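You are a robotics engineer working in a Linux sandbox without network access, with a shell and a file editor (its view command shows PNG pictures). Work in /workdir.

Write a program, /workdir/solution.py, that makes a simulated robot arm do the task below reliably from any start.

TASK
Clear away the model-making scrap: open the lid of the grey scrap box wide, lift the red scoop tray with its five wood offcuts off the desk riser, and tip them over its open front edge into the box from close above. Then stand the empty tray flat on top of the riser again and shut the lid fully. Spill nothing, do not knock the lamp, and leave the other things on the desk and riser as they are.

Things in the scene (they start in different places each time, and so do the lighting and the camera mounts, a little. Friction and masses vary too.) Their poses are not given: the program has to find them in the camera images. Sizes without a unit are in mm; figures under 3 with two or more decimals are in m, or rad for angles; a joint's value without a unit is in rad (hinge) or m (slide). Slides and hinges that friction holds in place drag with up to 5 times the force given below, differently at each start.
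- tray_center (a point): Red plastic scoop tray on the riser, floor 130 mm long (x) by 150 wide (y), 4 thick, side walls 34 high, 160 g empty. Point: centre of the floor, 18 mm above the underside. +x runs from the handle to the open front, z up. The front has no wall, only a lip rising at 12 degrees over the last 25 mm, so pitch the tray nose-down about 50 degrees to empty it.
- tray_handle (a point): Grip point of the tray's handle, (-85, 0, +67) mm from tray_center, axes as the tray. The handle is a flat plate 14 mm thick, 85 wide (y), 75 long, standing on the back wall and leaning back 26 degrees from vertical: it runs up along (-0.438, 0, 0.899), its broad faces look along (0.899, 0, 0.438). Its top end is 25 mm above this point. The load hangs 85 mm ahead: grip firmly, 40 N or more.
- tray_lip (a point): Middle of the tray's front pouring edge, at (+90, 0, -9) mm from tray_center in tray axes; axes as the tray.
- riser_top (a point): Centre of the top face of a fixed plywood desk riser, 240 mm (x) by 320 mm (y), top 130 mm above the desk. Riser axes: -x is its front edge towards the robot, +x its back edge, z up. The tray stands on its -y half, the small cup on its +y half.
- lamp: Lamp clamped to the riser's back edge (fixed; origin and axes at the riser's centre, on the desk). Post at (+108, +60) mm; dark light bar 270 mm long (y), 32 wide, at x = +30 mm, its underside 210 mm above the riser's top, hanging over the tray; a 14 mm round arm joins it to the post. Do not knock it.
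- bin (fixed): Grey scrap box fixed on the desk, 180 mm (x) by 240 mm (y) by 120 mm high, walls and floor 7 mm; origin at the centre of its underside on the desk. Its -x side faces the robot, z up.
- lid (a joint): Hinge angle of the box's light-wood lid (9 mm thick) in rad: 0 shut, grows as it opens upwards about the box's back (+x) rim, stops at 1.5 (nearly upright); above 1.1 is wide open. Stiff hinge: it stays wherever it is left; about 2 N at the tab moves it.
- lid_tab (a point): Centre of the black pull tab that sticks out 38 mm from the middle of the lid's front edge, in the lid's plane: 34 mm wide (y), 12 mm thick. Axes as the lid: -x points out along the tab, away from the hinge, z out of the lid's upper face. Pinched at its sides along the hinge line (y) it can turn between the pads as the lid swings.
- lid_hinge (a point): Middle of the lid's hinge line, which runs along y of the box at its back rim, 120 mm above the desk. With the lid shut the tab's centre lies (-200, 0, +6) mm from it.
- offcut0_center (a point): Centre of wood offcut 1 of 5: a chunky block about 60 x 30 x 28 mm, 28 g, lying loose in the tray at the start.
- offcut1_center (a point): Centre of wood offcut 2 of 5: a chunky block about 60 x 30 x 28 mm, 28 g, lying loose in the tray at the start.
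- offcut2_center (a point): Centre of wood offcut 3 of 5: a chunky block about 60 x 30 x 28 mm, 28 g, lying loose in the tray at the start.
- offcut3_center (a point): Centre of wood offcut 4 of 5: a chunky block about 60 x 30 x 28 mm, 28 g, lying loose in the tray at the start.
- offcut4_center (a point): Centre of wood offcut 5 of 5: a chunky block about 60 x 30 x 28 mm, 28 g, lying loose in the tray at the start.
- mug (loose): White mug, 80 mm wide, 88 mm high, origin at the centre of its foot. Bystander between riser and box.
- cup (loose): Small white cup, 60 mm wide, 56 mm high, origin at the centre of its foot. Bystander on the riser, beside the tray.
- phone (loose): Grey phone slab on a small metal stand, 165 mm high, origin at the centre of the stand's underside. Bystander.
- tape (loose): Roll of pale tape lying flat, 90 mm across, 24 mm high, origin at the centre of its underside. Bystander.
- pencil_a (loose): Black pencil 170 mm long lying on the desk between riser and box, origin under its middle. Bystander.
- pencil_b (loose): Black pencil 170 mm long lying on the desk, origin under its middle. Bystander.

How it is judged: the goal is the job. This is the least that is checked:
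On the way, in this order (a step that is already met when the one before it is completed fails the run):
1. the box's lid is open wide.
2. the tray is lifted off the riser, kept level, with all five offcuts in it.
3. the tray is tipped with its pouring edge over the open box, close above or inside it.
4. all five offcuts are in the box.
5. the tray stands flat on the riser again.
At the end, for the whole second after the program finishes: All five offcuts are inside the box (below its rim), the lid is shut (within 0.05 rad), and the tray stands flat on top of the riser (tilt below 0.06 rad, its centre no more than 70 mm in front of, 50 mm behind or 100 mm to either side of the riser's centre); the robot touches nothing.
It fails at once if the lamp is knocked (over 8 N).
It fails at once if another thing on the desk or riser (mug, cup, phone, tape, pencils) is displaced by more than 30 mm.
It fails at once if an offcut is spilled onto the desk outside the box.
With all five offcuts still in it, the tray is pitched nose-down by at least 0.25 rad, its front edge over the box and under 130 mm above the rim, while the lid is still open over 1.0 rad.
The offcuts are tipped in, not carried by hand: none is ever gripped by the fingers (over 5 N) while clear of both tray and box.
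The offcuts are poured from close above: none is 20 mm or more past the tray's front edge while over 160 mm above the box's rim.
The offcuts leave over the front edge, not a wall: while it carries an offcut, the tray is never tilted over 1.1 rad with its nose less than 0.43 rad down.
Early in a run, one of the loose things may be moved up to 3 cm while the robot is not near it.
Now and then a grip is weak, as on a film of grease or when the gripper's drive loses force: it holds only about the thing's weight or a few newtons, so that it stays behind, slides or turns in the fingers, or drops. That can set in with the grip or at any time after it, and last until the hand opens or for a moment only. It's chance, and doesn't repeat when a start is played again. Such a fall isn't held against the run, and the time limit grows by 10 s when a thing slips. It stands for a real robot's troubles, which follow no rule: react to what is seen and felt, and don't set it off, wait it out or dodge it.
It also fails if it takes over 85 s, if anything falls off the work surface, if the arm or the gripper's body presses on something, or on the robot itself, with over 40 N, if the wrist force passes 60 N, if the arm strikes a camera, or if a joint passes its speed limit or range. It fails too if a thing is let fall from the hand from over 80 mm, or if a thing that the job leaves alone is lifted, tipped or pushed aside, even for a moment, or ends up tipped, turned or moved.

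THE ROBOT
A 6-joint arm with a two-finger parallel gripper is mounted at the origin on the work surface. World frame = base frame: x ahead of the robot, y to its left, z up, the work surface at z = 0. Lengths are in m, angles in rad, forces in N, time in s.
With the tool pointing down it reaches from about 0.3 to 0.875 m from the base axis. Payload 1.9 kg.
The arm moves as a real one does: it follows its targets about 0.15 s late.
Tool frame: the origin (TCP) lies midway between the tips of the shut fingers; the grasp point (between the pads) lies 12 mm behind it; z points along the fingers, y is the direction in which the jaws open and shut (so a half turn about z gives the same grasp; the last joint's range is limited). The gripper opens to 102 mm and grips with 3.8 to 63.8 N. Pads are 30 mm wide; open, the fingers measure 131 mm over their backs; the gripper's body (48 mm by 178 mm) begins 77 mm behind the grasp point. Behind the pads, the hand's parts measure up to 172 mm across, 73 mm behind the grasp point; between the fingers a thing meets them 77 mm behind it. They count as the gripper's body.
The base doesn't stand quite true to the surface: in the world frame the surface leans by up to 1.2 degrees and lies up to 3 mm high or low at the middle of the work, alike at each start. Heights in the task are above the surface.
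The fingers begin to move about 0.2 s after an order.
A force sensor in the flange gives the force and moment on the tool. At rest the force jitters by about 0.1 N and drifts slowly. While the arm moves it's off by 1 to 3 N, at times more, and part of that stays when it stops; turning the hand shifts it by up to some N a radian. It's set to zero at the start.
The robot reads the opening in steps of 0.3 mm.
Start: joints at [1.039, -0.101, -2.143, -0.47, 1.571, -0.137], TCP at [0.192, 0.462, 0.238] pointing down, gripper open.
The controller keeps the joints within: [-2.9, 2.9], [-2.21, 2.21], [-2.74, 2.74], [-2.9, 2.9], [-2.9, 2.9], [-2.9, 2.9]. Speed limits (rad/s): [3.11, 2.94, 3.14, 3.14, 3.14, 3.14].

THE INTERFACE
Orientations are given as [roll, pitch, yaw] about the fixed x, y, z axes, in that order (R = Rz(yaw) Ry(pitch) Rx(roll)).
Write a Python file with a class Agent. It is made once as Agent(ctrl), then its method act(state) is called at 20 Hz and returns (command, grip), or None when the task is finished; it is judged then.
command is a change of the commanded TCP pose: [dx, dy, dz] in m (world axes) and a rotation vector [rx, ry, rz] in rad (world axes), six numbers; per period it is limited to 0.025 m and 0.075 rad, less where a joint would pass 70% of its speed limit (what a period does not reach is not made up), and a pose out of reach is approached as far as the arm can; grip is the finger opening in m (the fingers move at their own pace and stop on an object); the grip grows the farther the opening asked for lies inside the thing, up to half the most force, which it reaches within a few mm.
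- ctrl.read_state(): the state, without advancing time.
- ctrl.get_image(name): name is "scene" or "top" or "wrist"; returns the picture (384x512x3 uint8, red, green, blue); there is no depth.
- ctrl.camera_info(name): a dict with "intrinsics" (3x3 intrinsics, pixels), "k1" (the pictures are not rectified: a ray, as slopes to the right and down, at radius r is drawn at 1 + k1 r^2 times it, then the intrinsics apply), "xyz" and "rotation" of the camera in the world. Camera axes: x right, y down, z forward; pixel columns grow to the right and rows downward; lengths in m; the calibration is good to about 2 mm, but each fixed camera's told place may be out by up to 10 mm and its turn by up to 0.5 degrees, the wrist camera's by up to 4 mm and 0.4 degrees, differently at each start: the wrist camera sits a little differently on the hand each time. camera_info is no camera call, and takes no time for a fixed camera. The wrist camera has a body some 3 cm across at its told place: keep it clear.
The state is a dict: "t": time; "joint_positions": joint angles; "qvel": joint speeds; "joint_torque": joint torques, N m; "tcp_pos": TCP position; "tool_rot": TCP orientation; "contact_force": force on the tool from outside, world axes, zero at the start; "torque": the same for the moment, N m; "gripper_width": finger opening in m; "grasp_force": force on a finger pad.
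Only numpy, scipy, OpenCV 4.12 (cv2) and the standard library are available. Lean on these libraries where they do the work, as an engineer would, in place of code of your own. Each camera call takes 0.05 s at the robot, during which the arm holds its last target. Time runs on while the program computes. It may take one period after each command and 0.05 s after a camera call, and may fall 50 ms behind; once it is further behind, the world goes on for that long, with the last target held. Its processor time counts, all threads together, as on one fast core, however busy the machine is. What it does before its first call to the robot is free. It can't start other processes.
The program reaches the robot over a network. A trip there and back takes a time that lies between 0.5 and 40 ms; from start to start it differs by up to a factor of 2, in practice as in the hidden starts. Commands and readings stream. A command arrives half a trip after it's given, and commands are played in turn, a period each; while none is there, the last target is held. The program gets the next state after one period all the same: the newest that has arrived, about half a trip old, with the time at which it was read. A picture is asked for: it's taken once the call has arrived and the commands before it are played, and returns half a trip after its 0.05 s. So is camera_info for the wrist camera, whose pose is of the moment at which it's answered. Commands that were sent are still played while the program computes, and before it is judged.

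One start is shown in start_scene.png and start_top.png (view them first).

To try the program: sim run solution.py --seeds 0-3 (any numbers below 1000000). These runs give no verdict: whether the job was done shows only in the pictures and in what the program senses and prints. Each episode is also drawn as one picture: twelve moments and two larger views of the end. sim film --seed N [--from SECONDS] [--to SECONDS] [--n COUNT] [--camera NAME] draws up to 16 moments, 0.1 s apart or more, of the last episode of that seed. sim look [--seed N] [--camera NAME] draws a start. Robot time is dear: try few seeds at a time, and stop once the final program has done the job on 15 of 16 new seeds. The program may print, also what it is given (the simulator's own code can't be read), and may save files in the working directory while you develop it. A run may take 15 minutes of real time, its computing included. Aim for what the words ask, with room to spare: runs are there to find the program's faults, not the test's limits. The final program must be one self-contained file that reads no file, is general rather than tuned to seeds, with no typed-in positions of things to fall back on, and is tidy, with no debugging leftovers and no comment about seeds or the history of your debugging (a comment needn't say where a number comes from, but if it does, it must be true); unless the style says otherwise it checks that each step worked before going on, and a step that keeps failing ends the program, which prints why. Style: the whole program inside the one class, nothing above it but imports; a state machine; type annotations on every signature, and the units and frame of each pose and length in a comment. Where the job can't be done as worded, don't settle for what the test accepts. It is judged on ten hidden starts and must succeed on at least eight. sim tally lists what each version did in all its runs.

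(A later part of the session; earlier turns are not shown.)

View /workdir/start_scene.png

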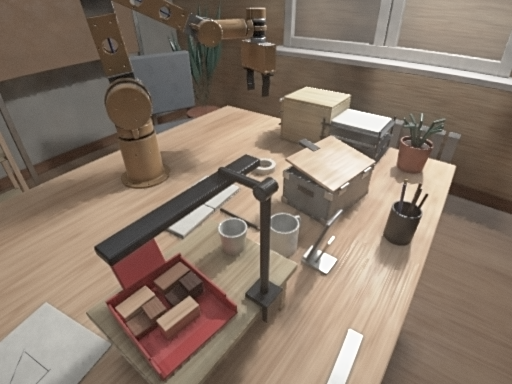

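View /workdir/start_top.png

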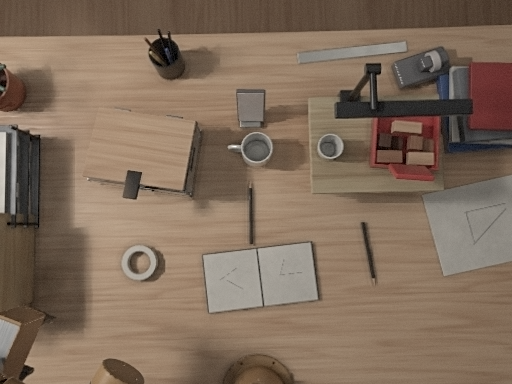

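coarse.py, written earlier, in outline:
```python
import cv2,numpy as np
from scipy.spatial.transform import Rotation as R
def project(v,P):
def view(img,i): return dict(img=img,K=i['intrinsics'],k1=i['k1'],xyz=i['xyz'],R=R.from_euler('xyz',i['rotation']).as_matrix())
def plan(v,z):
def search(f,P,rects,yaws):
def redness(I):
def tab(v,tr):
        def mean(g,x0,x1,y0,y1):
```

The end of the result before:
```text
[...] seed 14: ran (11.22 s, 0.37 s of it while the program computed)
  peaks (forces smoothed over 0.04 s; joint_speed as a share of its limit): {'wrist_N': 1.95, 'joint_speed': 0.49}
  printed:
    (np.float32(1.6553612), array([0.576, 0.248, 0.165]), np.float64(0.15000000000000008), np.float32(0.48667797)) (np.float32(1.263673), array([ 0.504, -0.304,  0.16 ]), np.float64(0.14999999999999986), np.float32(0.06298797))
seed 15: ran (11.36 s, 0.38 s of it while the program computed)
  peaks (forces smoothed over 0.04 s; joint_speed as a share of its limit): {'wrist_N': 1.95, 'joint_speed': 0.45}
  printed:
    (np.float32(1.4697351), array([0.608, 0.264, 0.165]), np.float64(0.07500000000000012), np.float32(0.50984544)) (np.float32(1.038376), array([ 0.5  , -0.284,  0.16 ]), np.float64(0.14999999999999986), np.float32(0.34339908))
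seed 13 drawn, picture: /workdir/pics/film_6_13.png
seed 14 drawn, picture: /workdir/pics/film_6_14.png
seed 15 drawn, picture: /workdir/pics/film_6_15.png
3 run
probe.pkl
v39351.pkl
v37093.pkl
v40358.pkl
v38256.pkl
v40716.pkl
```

```bash
cd /workdir; mv d/v39351.pkl d/s0.pkl; mv d/v37093.pkl d/s1.pkl; mv d/v40358.pkl d/s13.pkl; mv d/v38256.pkl d/s14.pkl; mv d/v40716.pkl d/s15.pkl; python3 -c "
import pickle,cv2,numpy as np
o=[]
for s in (0,1,13,14,15):
    im=pickle.load(open(f'd/s{s}.pkl','rb'))[2]
    o.append(np.hstack([i['wrist']['img'] for i in im[1:]]))
cv2.imwrite('m.png',np.vstack(o)[...,::-1])
a=o[1];cv2.imwrite('m2.png',cv2.resize(np.vstack([a[:,:1024],a[:,1024:]])[...,::-1],None,fx=2,fy=2,interpolation=cv2.INTER_CUBIC))"
```

View /workdir/m.png

View /workdir/m2.png

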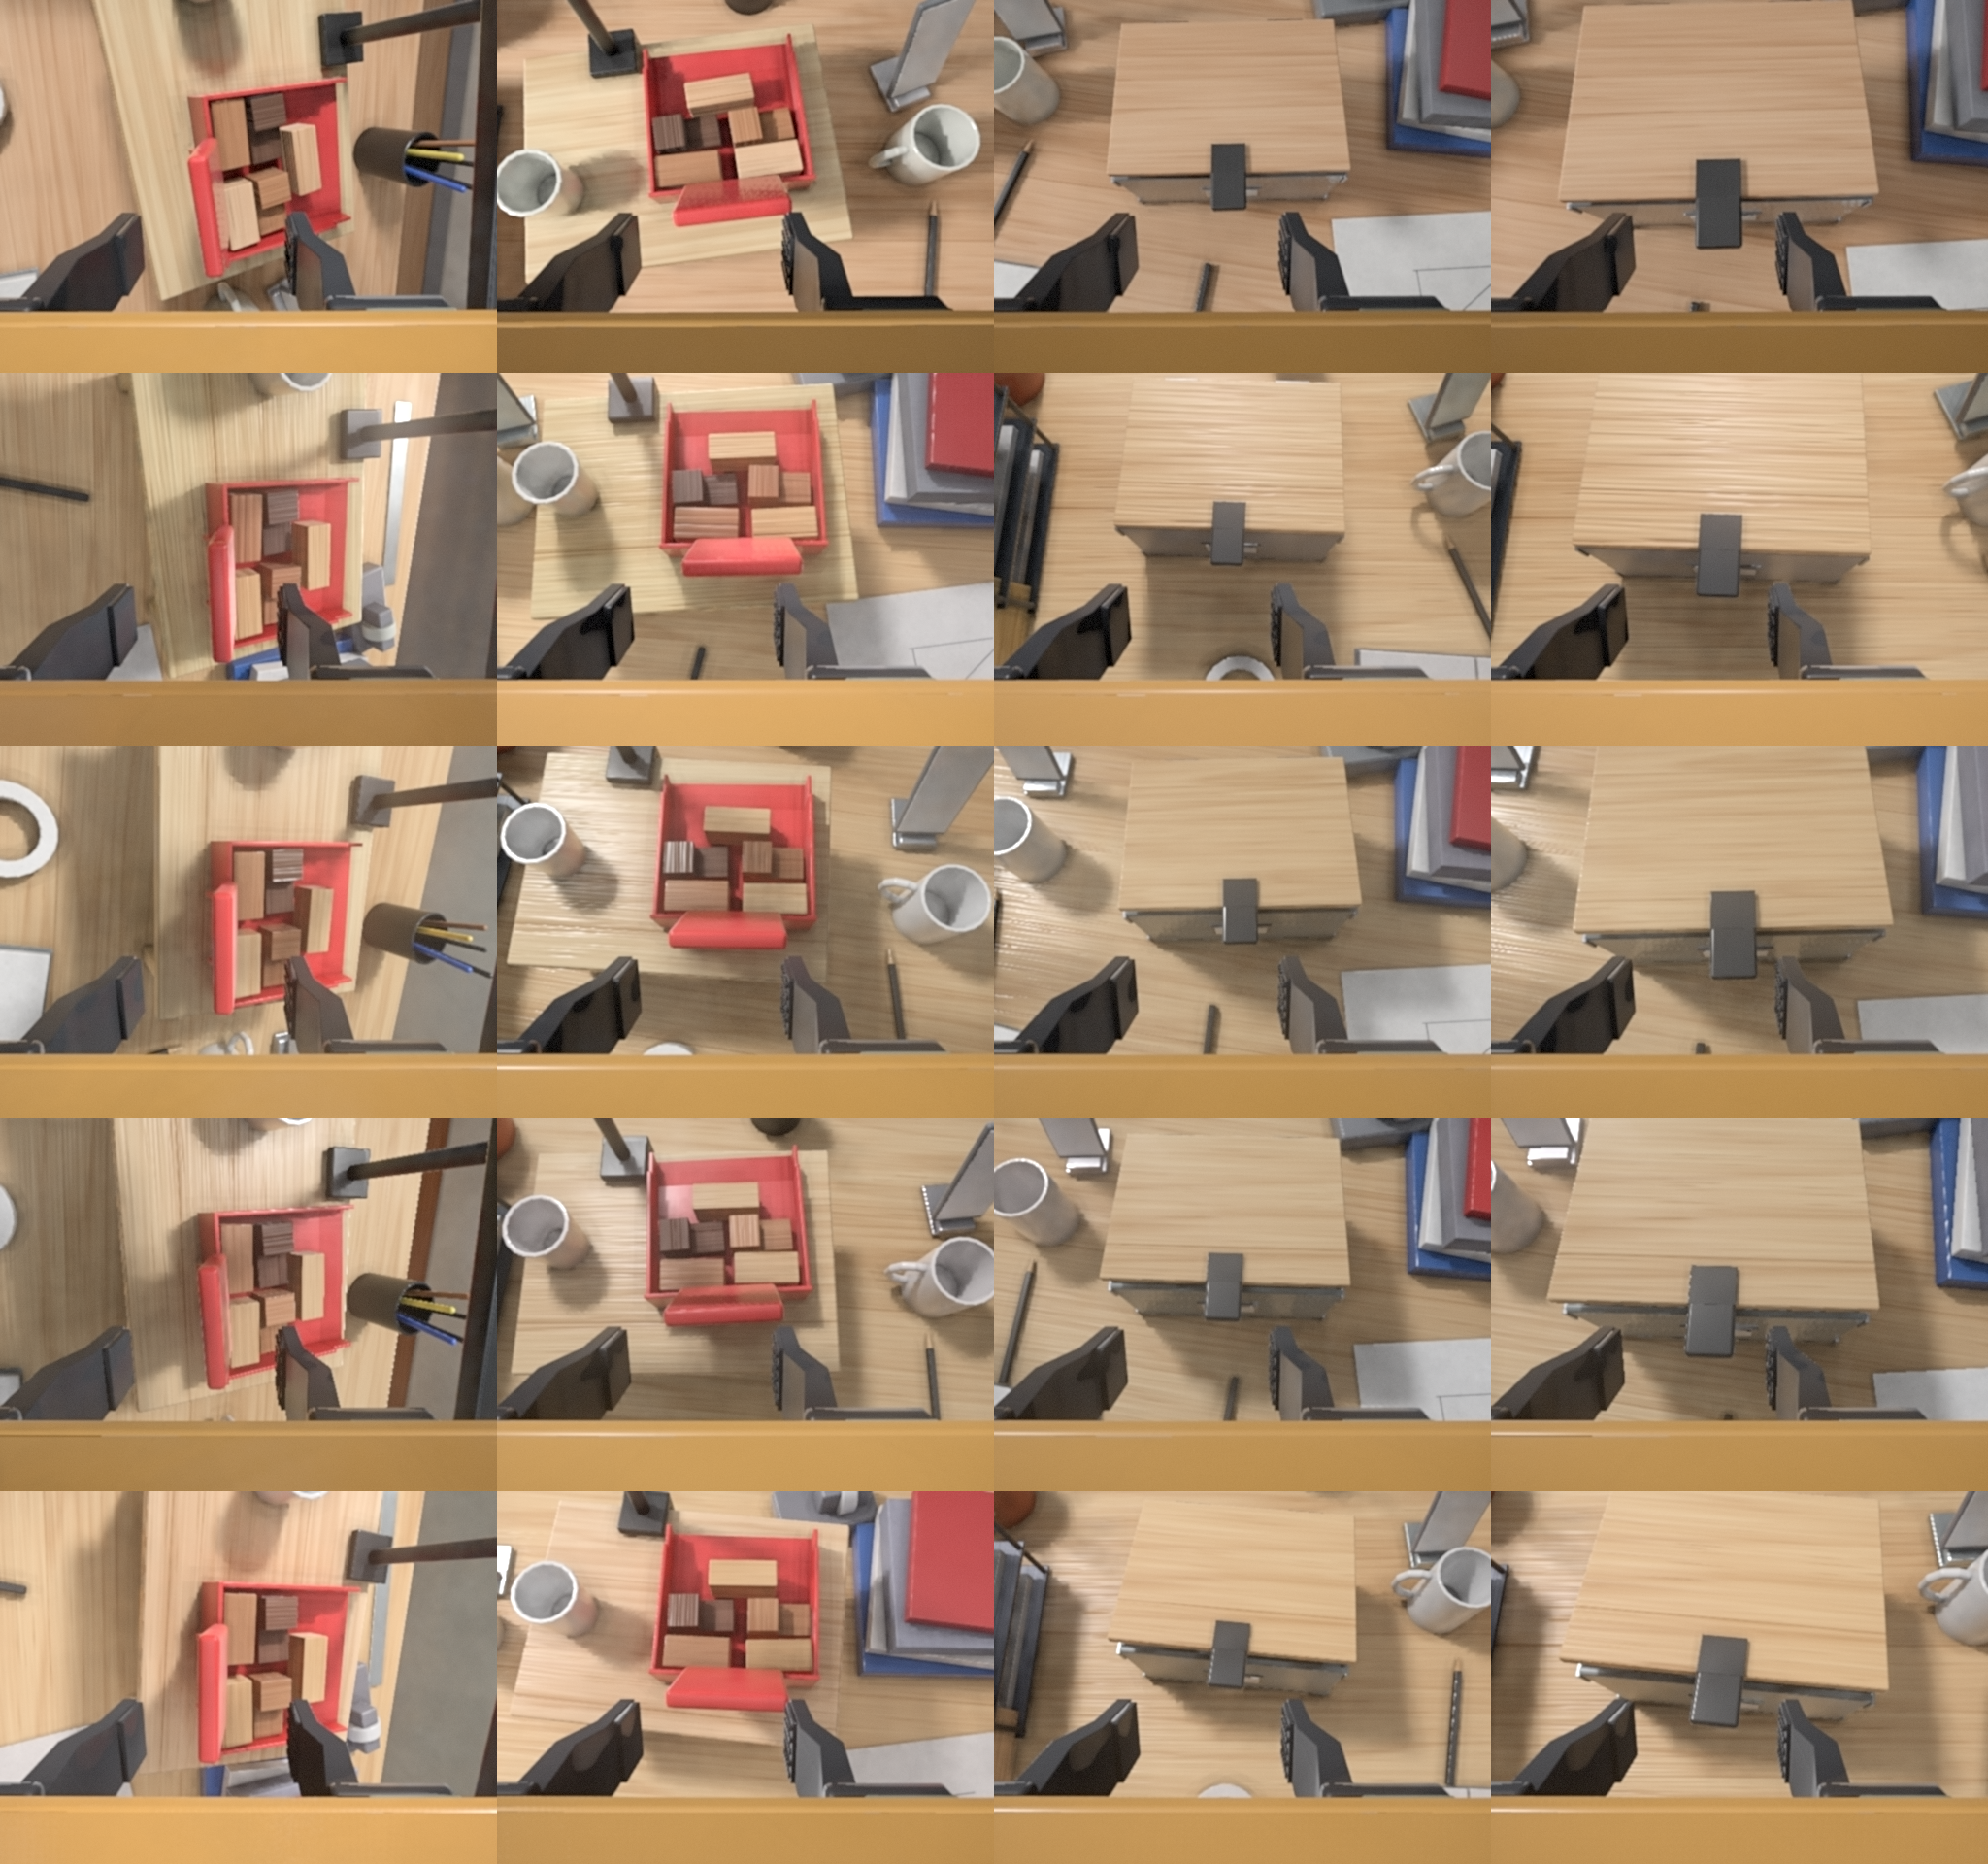

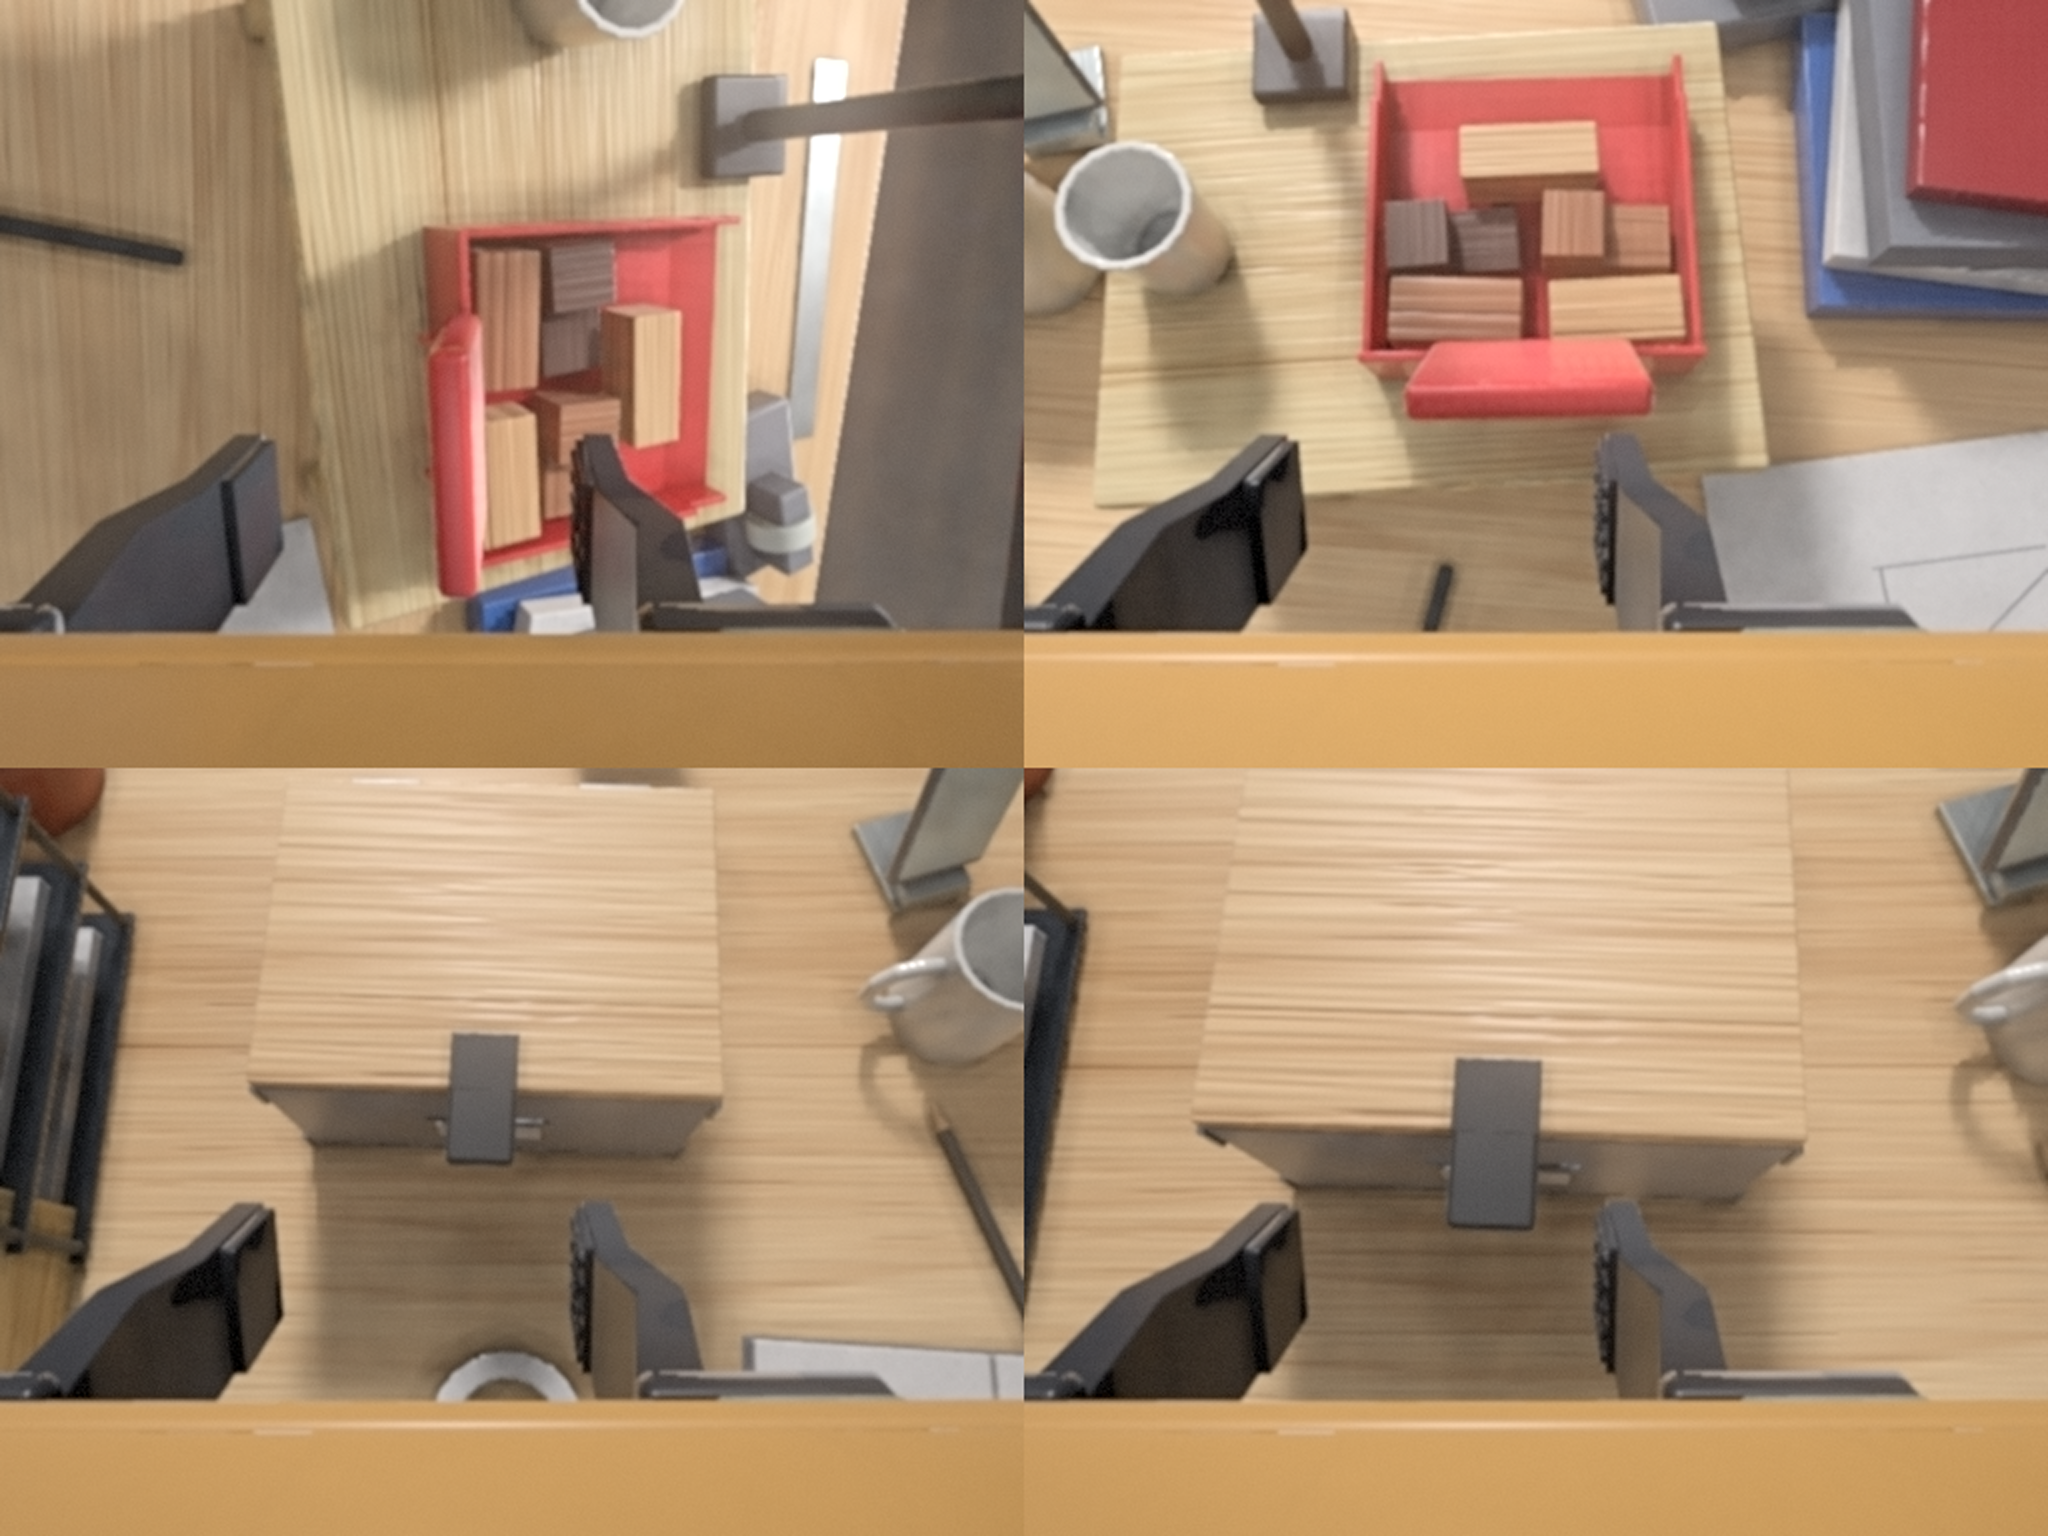

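```bash
cd /workdir; cat > fit.py <<'E'
from coarse import *
import pickle,itertools,time
from scipy.optimize import least_squares
np.set_printoptions(precision=4,suppress=True,linewidth=200)
def cub(x,y,z): return np.array(list(itertools.product(x,y,z)))
def tray_model(p,g=np.zeros(8)):
    W=.079+g[0];B=-.069+g[1];F=.09+g[2];H=.038+g[3]
    h=R.from_euler('y',-.4536).apply(cub((-.007+g[5],.007),(-.0425-g[6],.0425+g[6]),(-.05,.025)))+[-.085,0,.085]
    S=np.array([h,cub((B,-.065),(-W,W),(0,H)),cub((B,F),(.075,W),(0.002,H)),cub((B,F),(-W,-.075),(.002,H)),cub((B,.09+g[4]),(-W,W),(.006,.009))])
    return S@R.from_euler('ZYX',p[3:6]).as_matrix().T+p[:3]
def lid_model(p,g=np.zeros(8)):
    S=np.array([cub((-.219,-.155+g[0]),(-.017-g[5],.017+g[5]),(0.,.012)),cub((-.181+g[1],0+g[2]),(-.12-g[3],.12+g[3]),(0,.009))])
    return S@R.from_euler('ZXY',[p[3],p[5],p[4]]).as_matrix().T+p[:3]
def handmask(v):
    st=v['st'];m=np.zeros((384,512),np.uint8);w=st['gripper_width']/2;r=R.from_euler('xyz',st['tool_rot'])
    for s in (1,-1):
        f=np.vstack([cub((-.02,.02),(s*(w-.006),s*(w+.016)),(.004,)),cub((-.02,.02),(s*(w-.006),s*(w+.035)),(-.08,))])
        cv2.fillConvexPoly(m,cv2.convexHull(project(v,r.apply(f)+st['tcp_pos']).astype(np.int32)),1)
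    m[300:]=1;m[:4]=1;m[:,:4]=1;m[:,-4:]=1
    return m
def samp(I,uv): 
    return cv2.remap(I,uv.reshape(len(uv),-1,2).astype(np.float32),None,cv2.INTER_LINEAR,borderMode=cv2.BORDER_REPLICATE).reshape(uv.shape[:-1])
def outline(v,S,merge):
    uv=project(v,S);hulls=[cv2.convexHull(u.astype(np.float32),returnPoints=False)[:,0] for u in uv];out=[]
    for k,h in enumerate(hulls):
        m=v['hand'].copy()
        for j in range(len(S) if merge else k):
            if j!=k: cv2.fillConvexPoly(m,np.round(uv[j][hulls[j]]).astype(np.int32),1)
        for a,b in zip(h,np.roll(h,-1)):
            d=uv[k,b]-uv[k,a];L=np.linalg.norm(d);n=int(L/7)
            if n<1: continue
            t=(np.arange(n)+.5)/n;nn=np.array([d[1],-d[0]])/L
            ok=samp(m,uv[k,a]+t[:,None]*d+2.5*nn)==0
            out+=[(k,a,b,x,*nn) for x in t[ok]]
    return np.array(out)
def pts(S,o):
    k,a,b=o[:,:3].T.astype(int);t=o[:,3:4];return S[k,a]*(1-t)+S[k,b]*t
def match(v,S,kind,r):
    o=outline(v,S,kind=='tray');uv=project(v,pts(S,o));n=o[:,4:];tg=n[:,::-1]*[1,-1]
    s=np.arange(-r-1,r+1.1,.5)
    g=uv[:,None,None]+s[None,:,None,None]*n[:,None,None]+np.arange(-3,4)[None,None,:,None]*tg[:,None,None]
    f=samp(v[kind],g);d=f[:,:-4]-f[:,4:];s=s[2:-2]
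    if kind=='lid': d[o[:,0]>0]=np.abs(d[o[:,0]>0])
    d=d.mean(2);i=(d*(1-.4*(s/r)**2)).argmax(1)
    w=np.maximum(d-.5*d[np.arange(len(d)),i][:,None],0)*(np.abs(s-s[i][:,None])<=1.5)+1e-9
    off=(w*s).sum(1)/w.sum(1);st=d[np.arange(len(d)),i]
    return o,uv+off[:,None]*n,np.clip(st/.1,0,1)
def fit(kind,views,p0,sig,radii,g=np.zeros(8)):
    M={'tray':tray_model,'lid':lid_model}[kind];p=p0.copy()
    for r in radii:
        ms=[match(v,M(p,g),kind,abs(r)) for v in views]
        if r<0: ms=[(o,t,w*(o[:,0]==0)) for o,t,w in ms]
        def res(x):
            S=M(p0+x*sig,g)
            return np.concatenate([w*((project(v,pts(S,o))-t)*o[:,4:]).sum(1) for v,(o,t,w) in zip(views,ms)]+[x])
        sol=least_squares(res,(p-p0)/sig,loss='cauchy' if abs(r)<9 else 'soft_l1',f_scale=max(abs(r)/6,.7),max_nfev=12);p=p0+sol.x*sig
    w=np.concatenate([m[2] for m in ms]);q=np.mean((np.abs(sol.fun[:-6])<1.5*w)&(w>.25))
    return p,q,ms
def load(s):
    tr,tb,im=pickle.load(open(f'd/s{s}.pkl','rb'));V=[]
    for i in im[1:]:
        v=i['wrist'];v['st']=i['st'];v['hand']=handmask(v);I=cv2.GaussianBlur(v['img'].astype(np.float32),(0,0),.6)
        v['tray']=np.clip(redness(I),-1,.45);v['lid']=-np.log(np.maximum(2*I[...,0]-I[...,2],0)+40);V.append(v)
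    return tr,tb,V
def draw(v,S,merge):
    I=cv2.resize(v['img'],None,fx=2,fy=2)[...,::-1].copy()
    for u in project(v,pts(S,outline(v,S,merge))): cv2.circle(I,tuple(np.round(u*2+.5).astype(int)),1,(0,255,0),-1)
    return I[:620,130:850]
if __name__=='__main__':
  O=[];RES={}
  for s in (0,1,13,14,15):
    tr,tb,V=load(s);st=V[0]['st'];print(s,R.from_euler('xyz',st['tool_rot']).inv().apply(V[0]['xyz']-st['tcp_pos']),V[0]['K'][0],V[0]['K'][1,2])
    t=time.process_time()
    p0=np.r_[tr[1][:2],.13,tr[2],0,0];sig=np.array([.03,.03,.01,.3,.02,.02])
    for vs in (V[:1],V[1:2],V[:2]):
        p,q,_=fit('tray',vs,p0,sig,(30,16,8,4,3));print(' tray',p,round(q,2))
    pt=p;row=[draw(v,tray_model(p),1) for v in V[:2]]
    p0=np.r_[tb[1][:2]+.2*np.array([np.cos(tb[2]),np.sin(tb[2])]),.12,tb[2],.17,0];sig=np.array([.03,.03,.005,.2,.2,.01])
    for vs in (V[2:3],V[3:],V[2:]):
        p,q,_=fit('lid',vs,p0,sig,(-30,-14,-6,12,6,3));print(' lid ',p,round(q,2),lid_model(p)[0].mean(0))
    row+=[draw(v,lid_model(p),0) for v in V[3:]];O.append(np.hstack(row));print(time.process_time()-t);RES[s]=pt,p
  cv2.imwrite('m.png',np.vstack(O[2:]));pickle.dump(RES,open('d/res.pkl','wb'))
E
OMP_NUM_THREADS=1 python3 fit.py
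```

View /workdir/m.png

```text
0 [ 0.0713  0.02   -0.1708] [377.4896   0.     258.5436] 187.3512390484678
 tray [ 0.608   0.2354  0.1173  0.1156 -0.0355 -0.0116] 0.87
 tray [ 0.6058  0.2417  0.11    0.114  -0.0602 -0.0192] 0.82
 tray [ 0.599   0.2352  0.1307  0.1087  0.0055 -0.0437] 0.62
 lid  [ 0.6794 -0.2871  0.1191  0.1747  0.0772  0.0038] 0.97 [ 0.4962 -0.3195  0.1396]
 lid  [ 0.6807 -0.288   0.1223  0.1694  0.0541  0.0071] 0.94 [ 0.4969 -0.3196  0.1384]
 lid  [ 0.6797 -0.2873  0.1197  0.1738  0.0742  0.0045] 0.93 [ 0.4965 -0.3196  0.1395]
0.36228438
1 [ 0.0713  0.02   -0.1708] [377.4896   0.     258.5436] 187.3512390484678
 tray [ 0.5966 -0.3434  0.123   0.0933 -0.0228 -0.005 ] 0.9
 tray [ 0.5989 -0.3343  0.1151  0.0981 -0.0462 -0.0031] 0.8
 tray [ 0.5948 -0.3379  0.1245  0.0816 -0.0193 -0.0285] 0.6
 lid  [ 0.6938  0.3071  0.1145 -0.0347  0.0062 -0.0081] 0.72 [0.507  0.3136 0.1216]
 lid  [ 0.6939  0.3079  0.1201 -0.0339 -0.0313 -0.0093] 0.69 [0.5069 0.3143 0.1202]
 lid  [ 0.6934  0.3075  0.115  -0.0342  0.0076 -0.0085] 0.71 [0.5066 0.3139 0.1225]
0.31659876200000003
13 [ 0.0713  0.02   -0.1708] [377.4896   0.     258.5436] 187.3512390484678
 tray [ 0.5914  0.2386  0.1153  0.1447 -0.0374  0.0026] 0.9
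 tray [ 0.5878  0.2413  0.1117  0.1277 -0.0541 -0.0242] 0.84
 tray [ 0.591   0.2392  0.1156  0.1422 -0.0358 -0.009 ] 0.58
 lid  [ 0.6992 -0.2857  0.1212  0.171   0.0741  0.0033] 0.74 [ 0.5159 -0.3174  0.141 ]
 lid  [ 0.6993 -0.2856  0.1232  0.1692  0.0645  0.0006] 0.77 [ 0.5158 -0.317   0.1412]
 lid  [ 0.6991 -0.2857  0.1219  0.1697  0.0736  0.0025] 0.75 [ 0.5157 -0.3171  0.1416]
0.3516503729999998
14 [ 0.0713  0.02   -0.1708] [377.4896   0.     258.5436] 187.3512390484678
 tray [ 0.6124  0.2578  0.1183  0.1271 -0.0296 -0.0074] 0.91
 tray [ 0.6202  0.2652  0.1047  0.1343 -0.073   0.0001] 0.71
 tray [ 0.6161  0.2584  0.1134  0.1294 -0.0448 -0.0042] 0.66
 lid  [ 0.6883 -0.2603  0.1209  0.1231  0.1279  0.0001] 0.82 [ 0.505  -0.2829  0.1507]
 lid  [ 0.6904 -0.2619  0.1236  0.1097  0.1096  0.0109] 0.91 [ 0.5064 -0.2824  0.15  ]
 lid  [ 0.6899 -0.2617  0.1231  0.1123  0.112   0.0133] 0.78 [ 0.506  -0.2828  0.15  ]
0.36738344099999987
15 [ 0.0713  0.02   -0.1708] [377.4896   0.     258.5436] 187.3512390484678
 tray [ 0.6379 -0.3611  0.1226  0.0431 -0.041   0.0111] 0.88
 tray [ 0.6369 -0.3629  0.1152  0.0344 -0.0681 -0.0127] 0.84
 tray [ 0.6362 -0.3616  0.1196  0.0374 -0.0209  0.0026] 0.73
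 lid  [ 0.6874  0.2728  0.1197 -0.0988  0.138  -0.0016] 0.67 [0.5039 0.2911 0.1514]
 lid  [ 0.6872  0.2736  0.1206 -0.0999  0.1324 -0.0058] 0.79 [0.5035 0.2922 0.1512]
 lid  [ 0.6873  0.2734  0.1202 -0.0994  0.1358 -0.0026] 0.72 [0.5037 0.2918 0.1514]
0.34197987899999993
```

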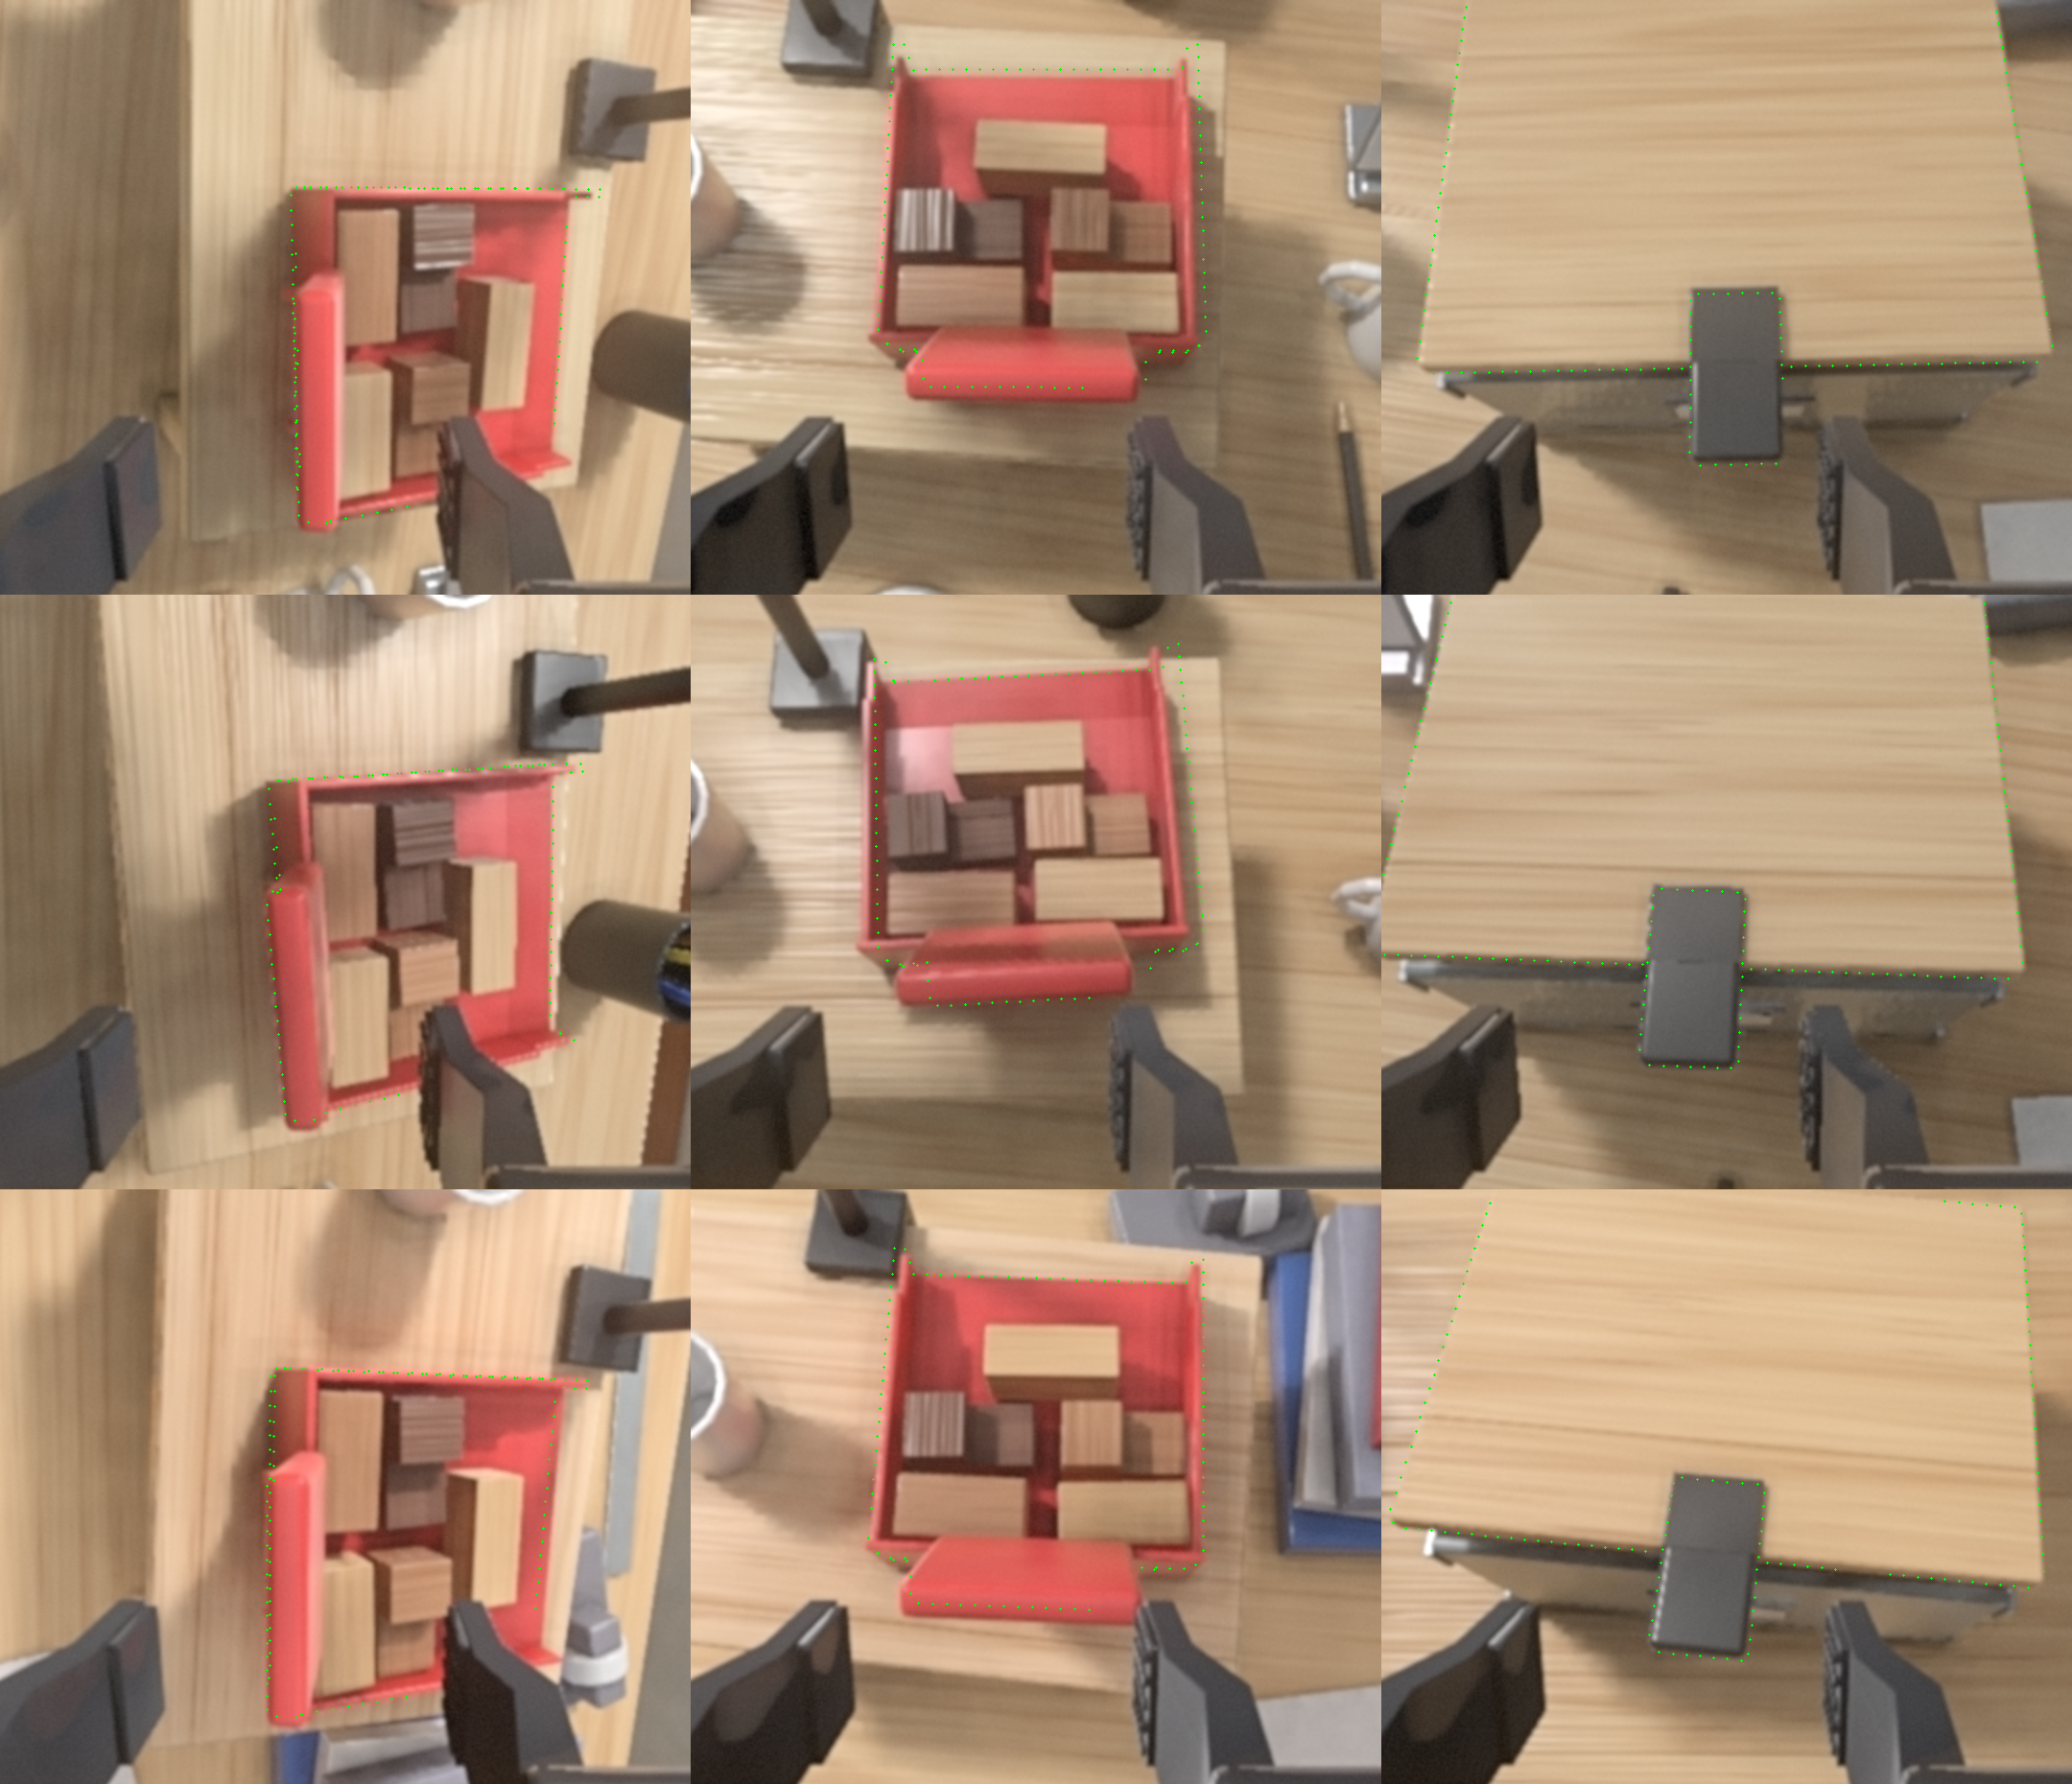

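```bash
cd /workdir; cat > fit2.py <<'E'
from fit import *
names='W B F H lipx hback hw Hc Wc lipz htop | strap lidfront lidback lidw tabw tabend'.replace('| ','').split()
G0=np.array([.075,-.065,.09,.034,.09,-.007,.0425,.028,.075,.009,.025, -.155,-.181,0,.12,.017,-.219])
def tray_model(p,g):
    W,B,F,H,lx,hb,hw,Hc,Wc,lz,ht=g[:11]
    h=R.from_euler('y',-.4536).apply(cub((hb,.007),(-hw,hw),(-.05,ht)))+[-.085,0,.085]
    S=np.array([h,cub((B,B+.004),(-W,W),(0,H)),cub((B,.065),(W-.004,W),(0,H)),cub((B,.065),(-W,.004-W),(0,H)),cub((.065,F),(Wc-.003,Wc),(.004,Hc)),cub((.065,F),(-Wc,.003-Wc),(.004,Hc)),cub((B,lx),(-W+.002,W-.002),(lz-.003,lz))])
    return S@R.from_euler('ZYX',p[3:6]).as_matrix().T+p[:3]
def lid_model(p,g):
    st,lf,lb,lw,tw,te=g[11:]
    S=np.array([cub((te,st),(-tw,tw),(0.,.012)),cub((lf,lb),(-lw,lw),(0,.009))])
    return S@R.from_euler('ZXY',[p[3],p[5],p[4]]).as_matrix().T+p[:3]
def adj(v,c): return v|dict(xyz=v['xyz']+v['R']@c[:3],R=v['R']@R.from_rotvec(c[3:]).as_matrix())
RES=pickle.load(open('d/res.pkl','rb'));D={s:load(s)[2] for s in RES}
X0=np.r_[G0,np.concatenate([np.r_[RES[s][0][:2],.13,RES[s][0][3],0,0,RES[s][1][:2],.12,RES[s][1][3:5],0,np.zeros(6)] for s in RES])]
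sig=np.r_[np.ones(len(G0))*.001,np.tile(np.r_[.03,.03,.005,.3,.01,.01,.03,.03,.005,.2,.2,.01,[.002]*3,[.003]*3],5)]
X=X0.copy();n=len(G0)
def items(X):
    for k,s in enumerate(RES):
        p=X[n+18*k:n+18*k+18];T=tray_model(p[:6],X[:n]);L=lid_model(p[6:12],X[:n])
        for j,v in enumerate(D[s]): yield adj(v,p[12:]),(T if j<2 else L),('tray' if j<2 else 'lid')
for r in (14,8,5,3,3):
    ms=[match(v,S,k,r if k=='tray' else 3) for v,S,k in items(X)]
    def res(x): return np.concatenate([w*((project(v,pts(S,o))-t)*o[:,4:]).sum(1) for (v,S,k),(o,t,w) in zip(items(X0+x*sig),ms)])
    def rr(x):
        e=res(x);f=max(r/6,.7);return np.r_[np.sign(e)*f*np.sqrt(np.log1p((e/f)**2)),x*2]
    X=X0+sig*least_squares(rr,(X-X0)/sig,max_nfev=8).x
print({a:round(float(b),4) for a,b in zip(names,X)})
for k,s in enumerate(RES):
    p=X[n+18*k:n+18*k+18];print(p[:6],p[6:12],p[12:])
    I=np.mean([np.abs(np.diff(v['img'].astype(float),axis=0)).sum(2) for v in D[s]],0); print('   body edge',I[300:330,200:270].mean(1).argmax()+300,'pred shift',377*(-p[12]/.18-p[16]),377*(-p[13]/.18+p[15]))
O=[draw(v,S,k=='tray') for v,S,k in items(X) if k=='tray']
cv2.imwrite('m.png',np.vstack([np.hstack(O[0:6:2]),np.hstack(O[1:6:2])]))
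E
OMP_NUM_THREADS=1 python3 fit2.py
```

View /workdir/m.png

```text
{'W': 0.0753, 'B': -0.0654, 'F': 0.0902, 'H': 0.0344, 'lipx': 0.0901, 'hback': -0.0067, 'hw': 0.0422, 'Hc': 0.0282, 'Wc': 0.0752, 'lipz': 0.0088, 'htop': 0.0246, 'strap': -0.1539, 'lidfront': -0.1815, 'lidback': -0.0009, 'lidw': 0.1203, 'tabw': 0.0166, 'tabend': -0.2188}
[ 0.5992  0.2413  0.1294  0.1161 -0.003  -0.0041] [ 0.6823 -0.2863  0.1211  0.1743  0.0655  0.0032] [-0.0007 -0.0017 -0.0004  0.0019  0.0005  0.0003]
   body edge 320 pred shift 1.3677190545252043 4.335693247507975
[ 0.5915 -0.3378  0.1337  0.0942  0.002  -0.0023] [ 0.6954  0.305   0.1168 -0.0331  0.0023 -0.004 ] [ 0.0027 -0.0011 -0.0002  0.0015  0.0001 -0.0001]
   body edge 315 pred shift -5.6400823740191495 2.9012985012491286
[ 0.5792  0.2415  0.1296  0.1396 -0.0024 -0.004 ] [ 0.7002 -0.284   0.1216  0.1708  0.0701  0.0035] [-0.001  -0.0005  0.0001  0.0004 -0.001  -0.    ]
   body edge 317 pred shift 2.4572759703704947 1.2034900343579473
[ 0.6075  0.2612  0.1301  0.1264 -0.0005 -0.0042] [ 0.6898 -0.2634  0.1218  0.12    0.1164  0.001 ] [ 0.003   0.0007  0.0005  0.0021 -0.     -0.0004]
   body edge 311 pred shift -6.355121838726719 -0.6635197537255463
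[ 0.626  -0.3602  0.1338  0.0373 -0.0043 -0.0042] [ 0.687   0.2769  0.1188 -0.0978  0.1331 -0.    ] [-0.002   0.0009  0.0006 -0.0011 -0.0037 -0.0005]
   body edge 314 pred shift 5.68214132813137 -2.2285977377933346
```

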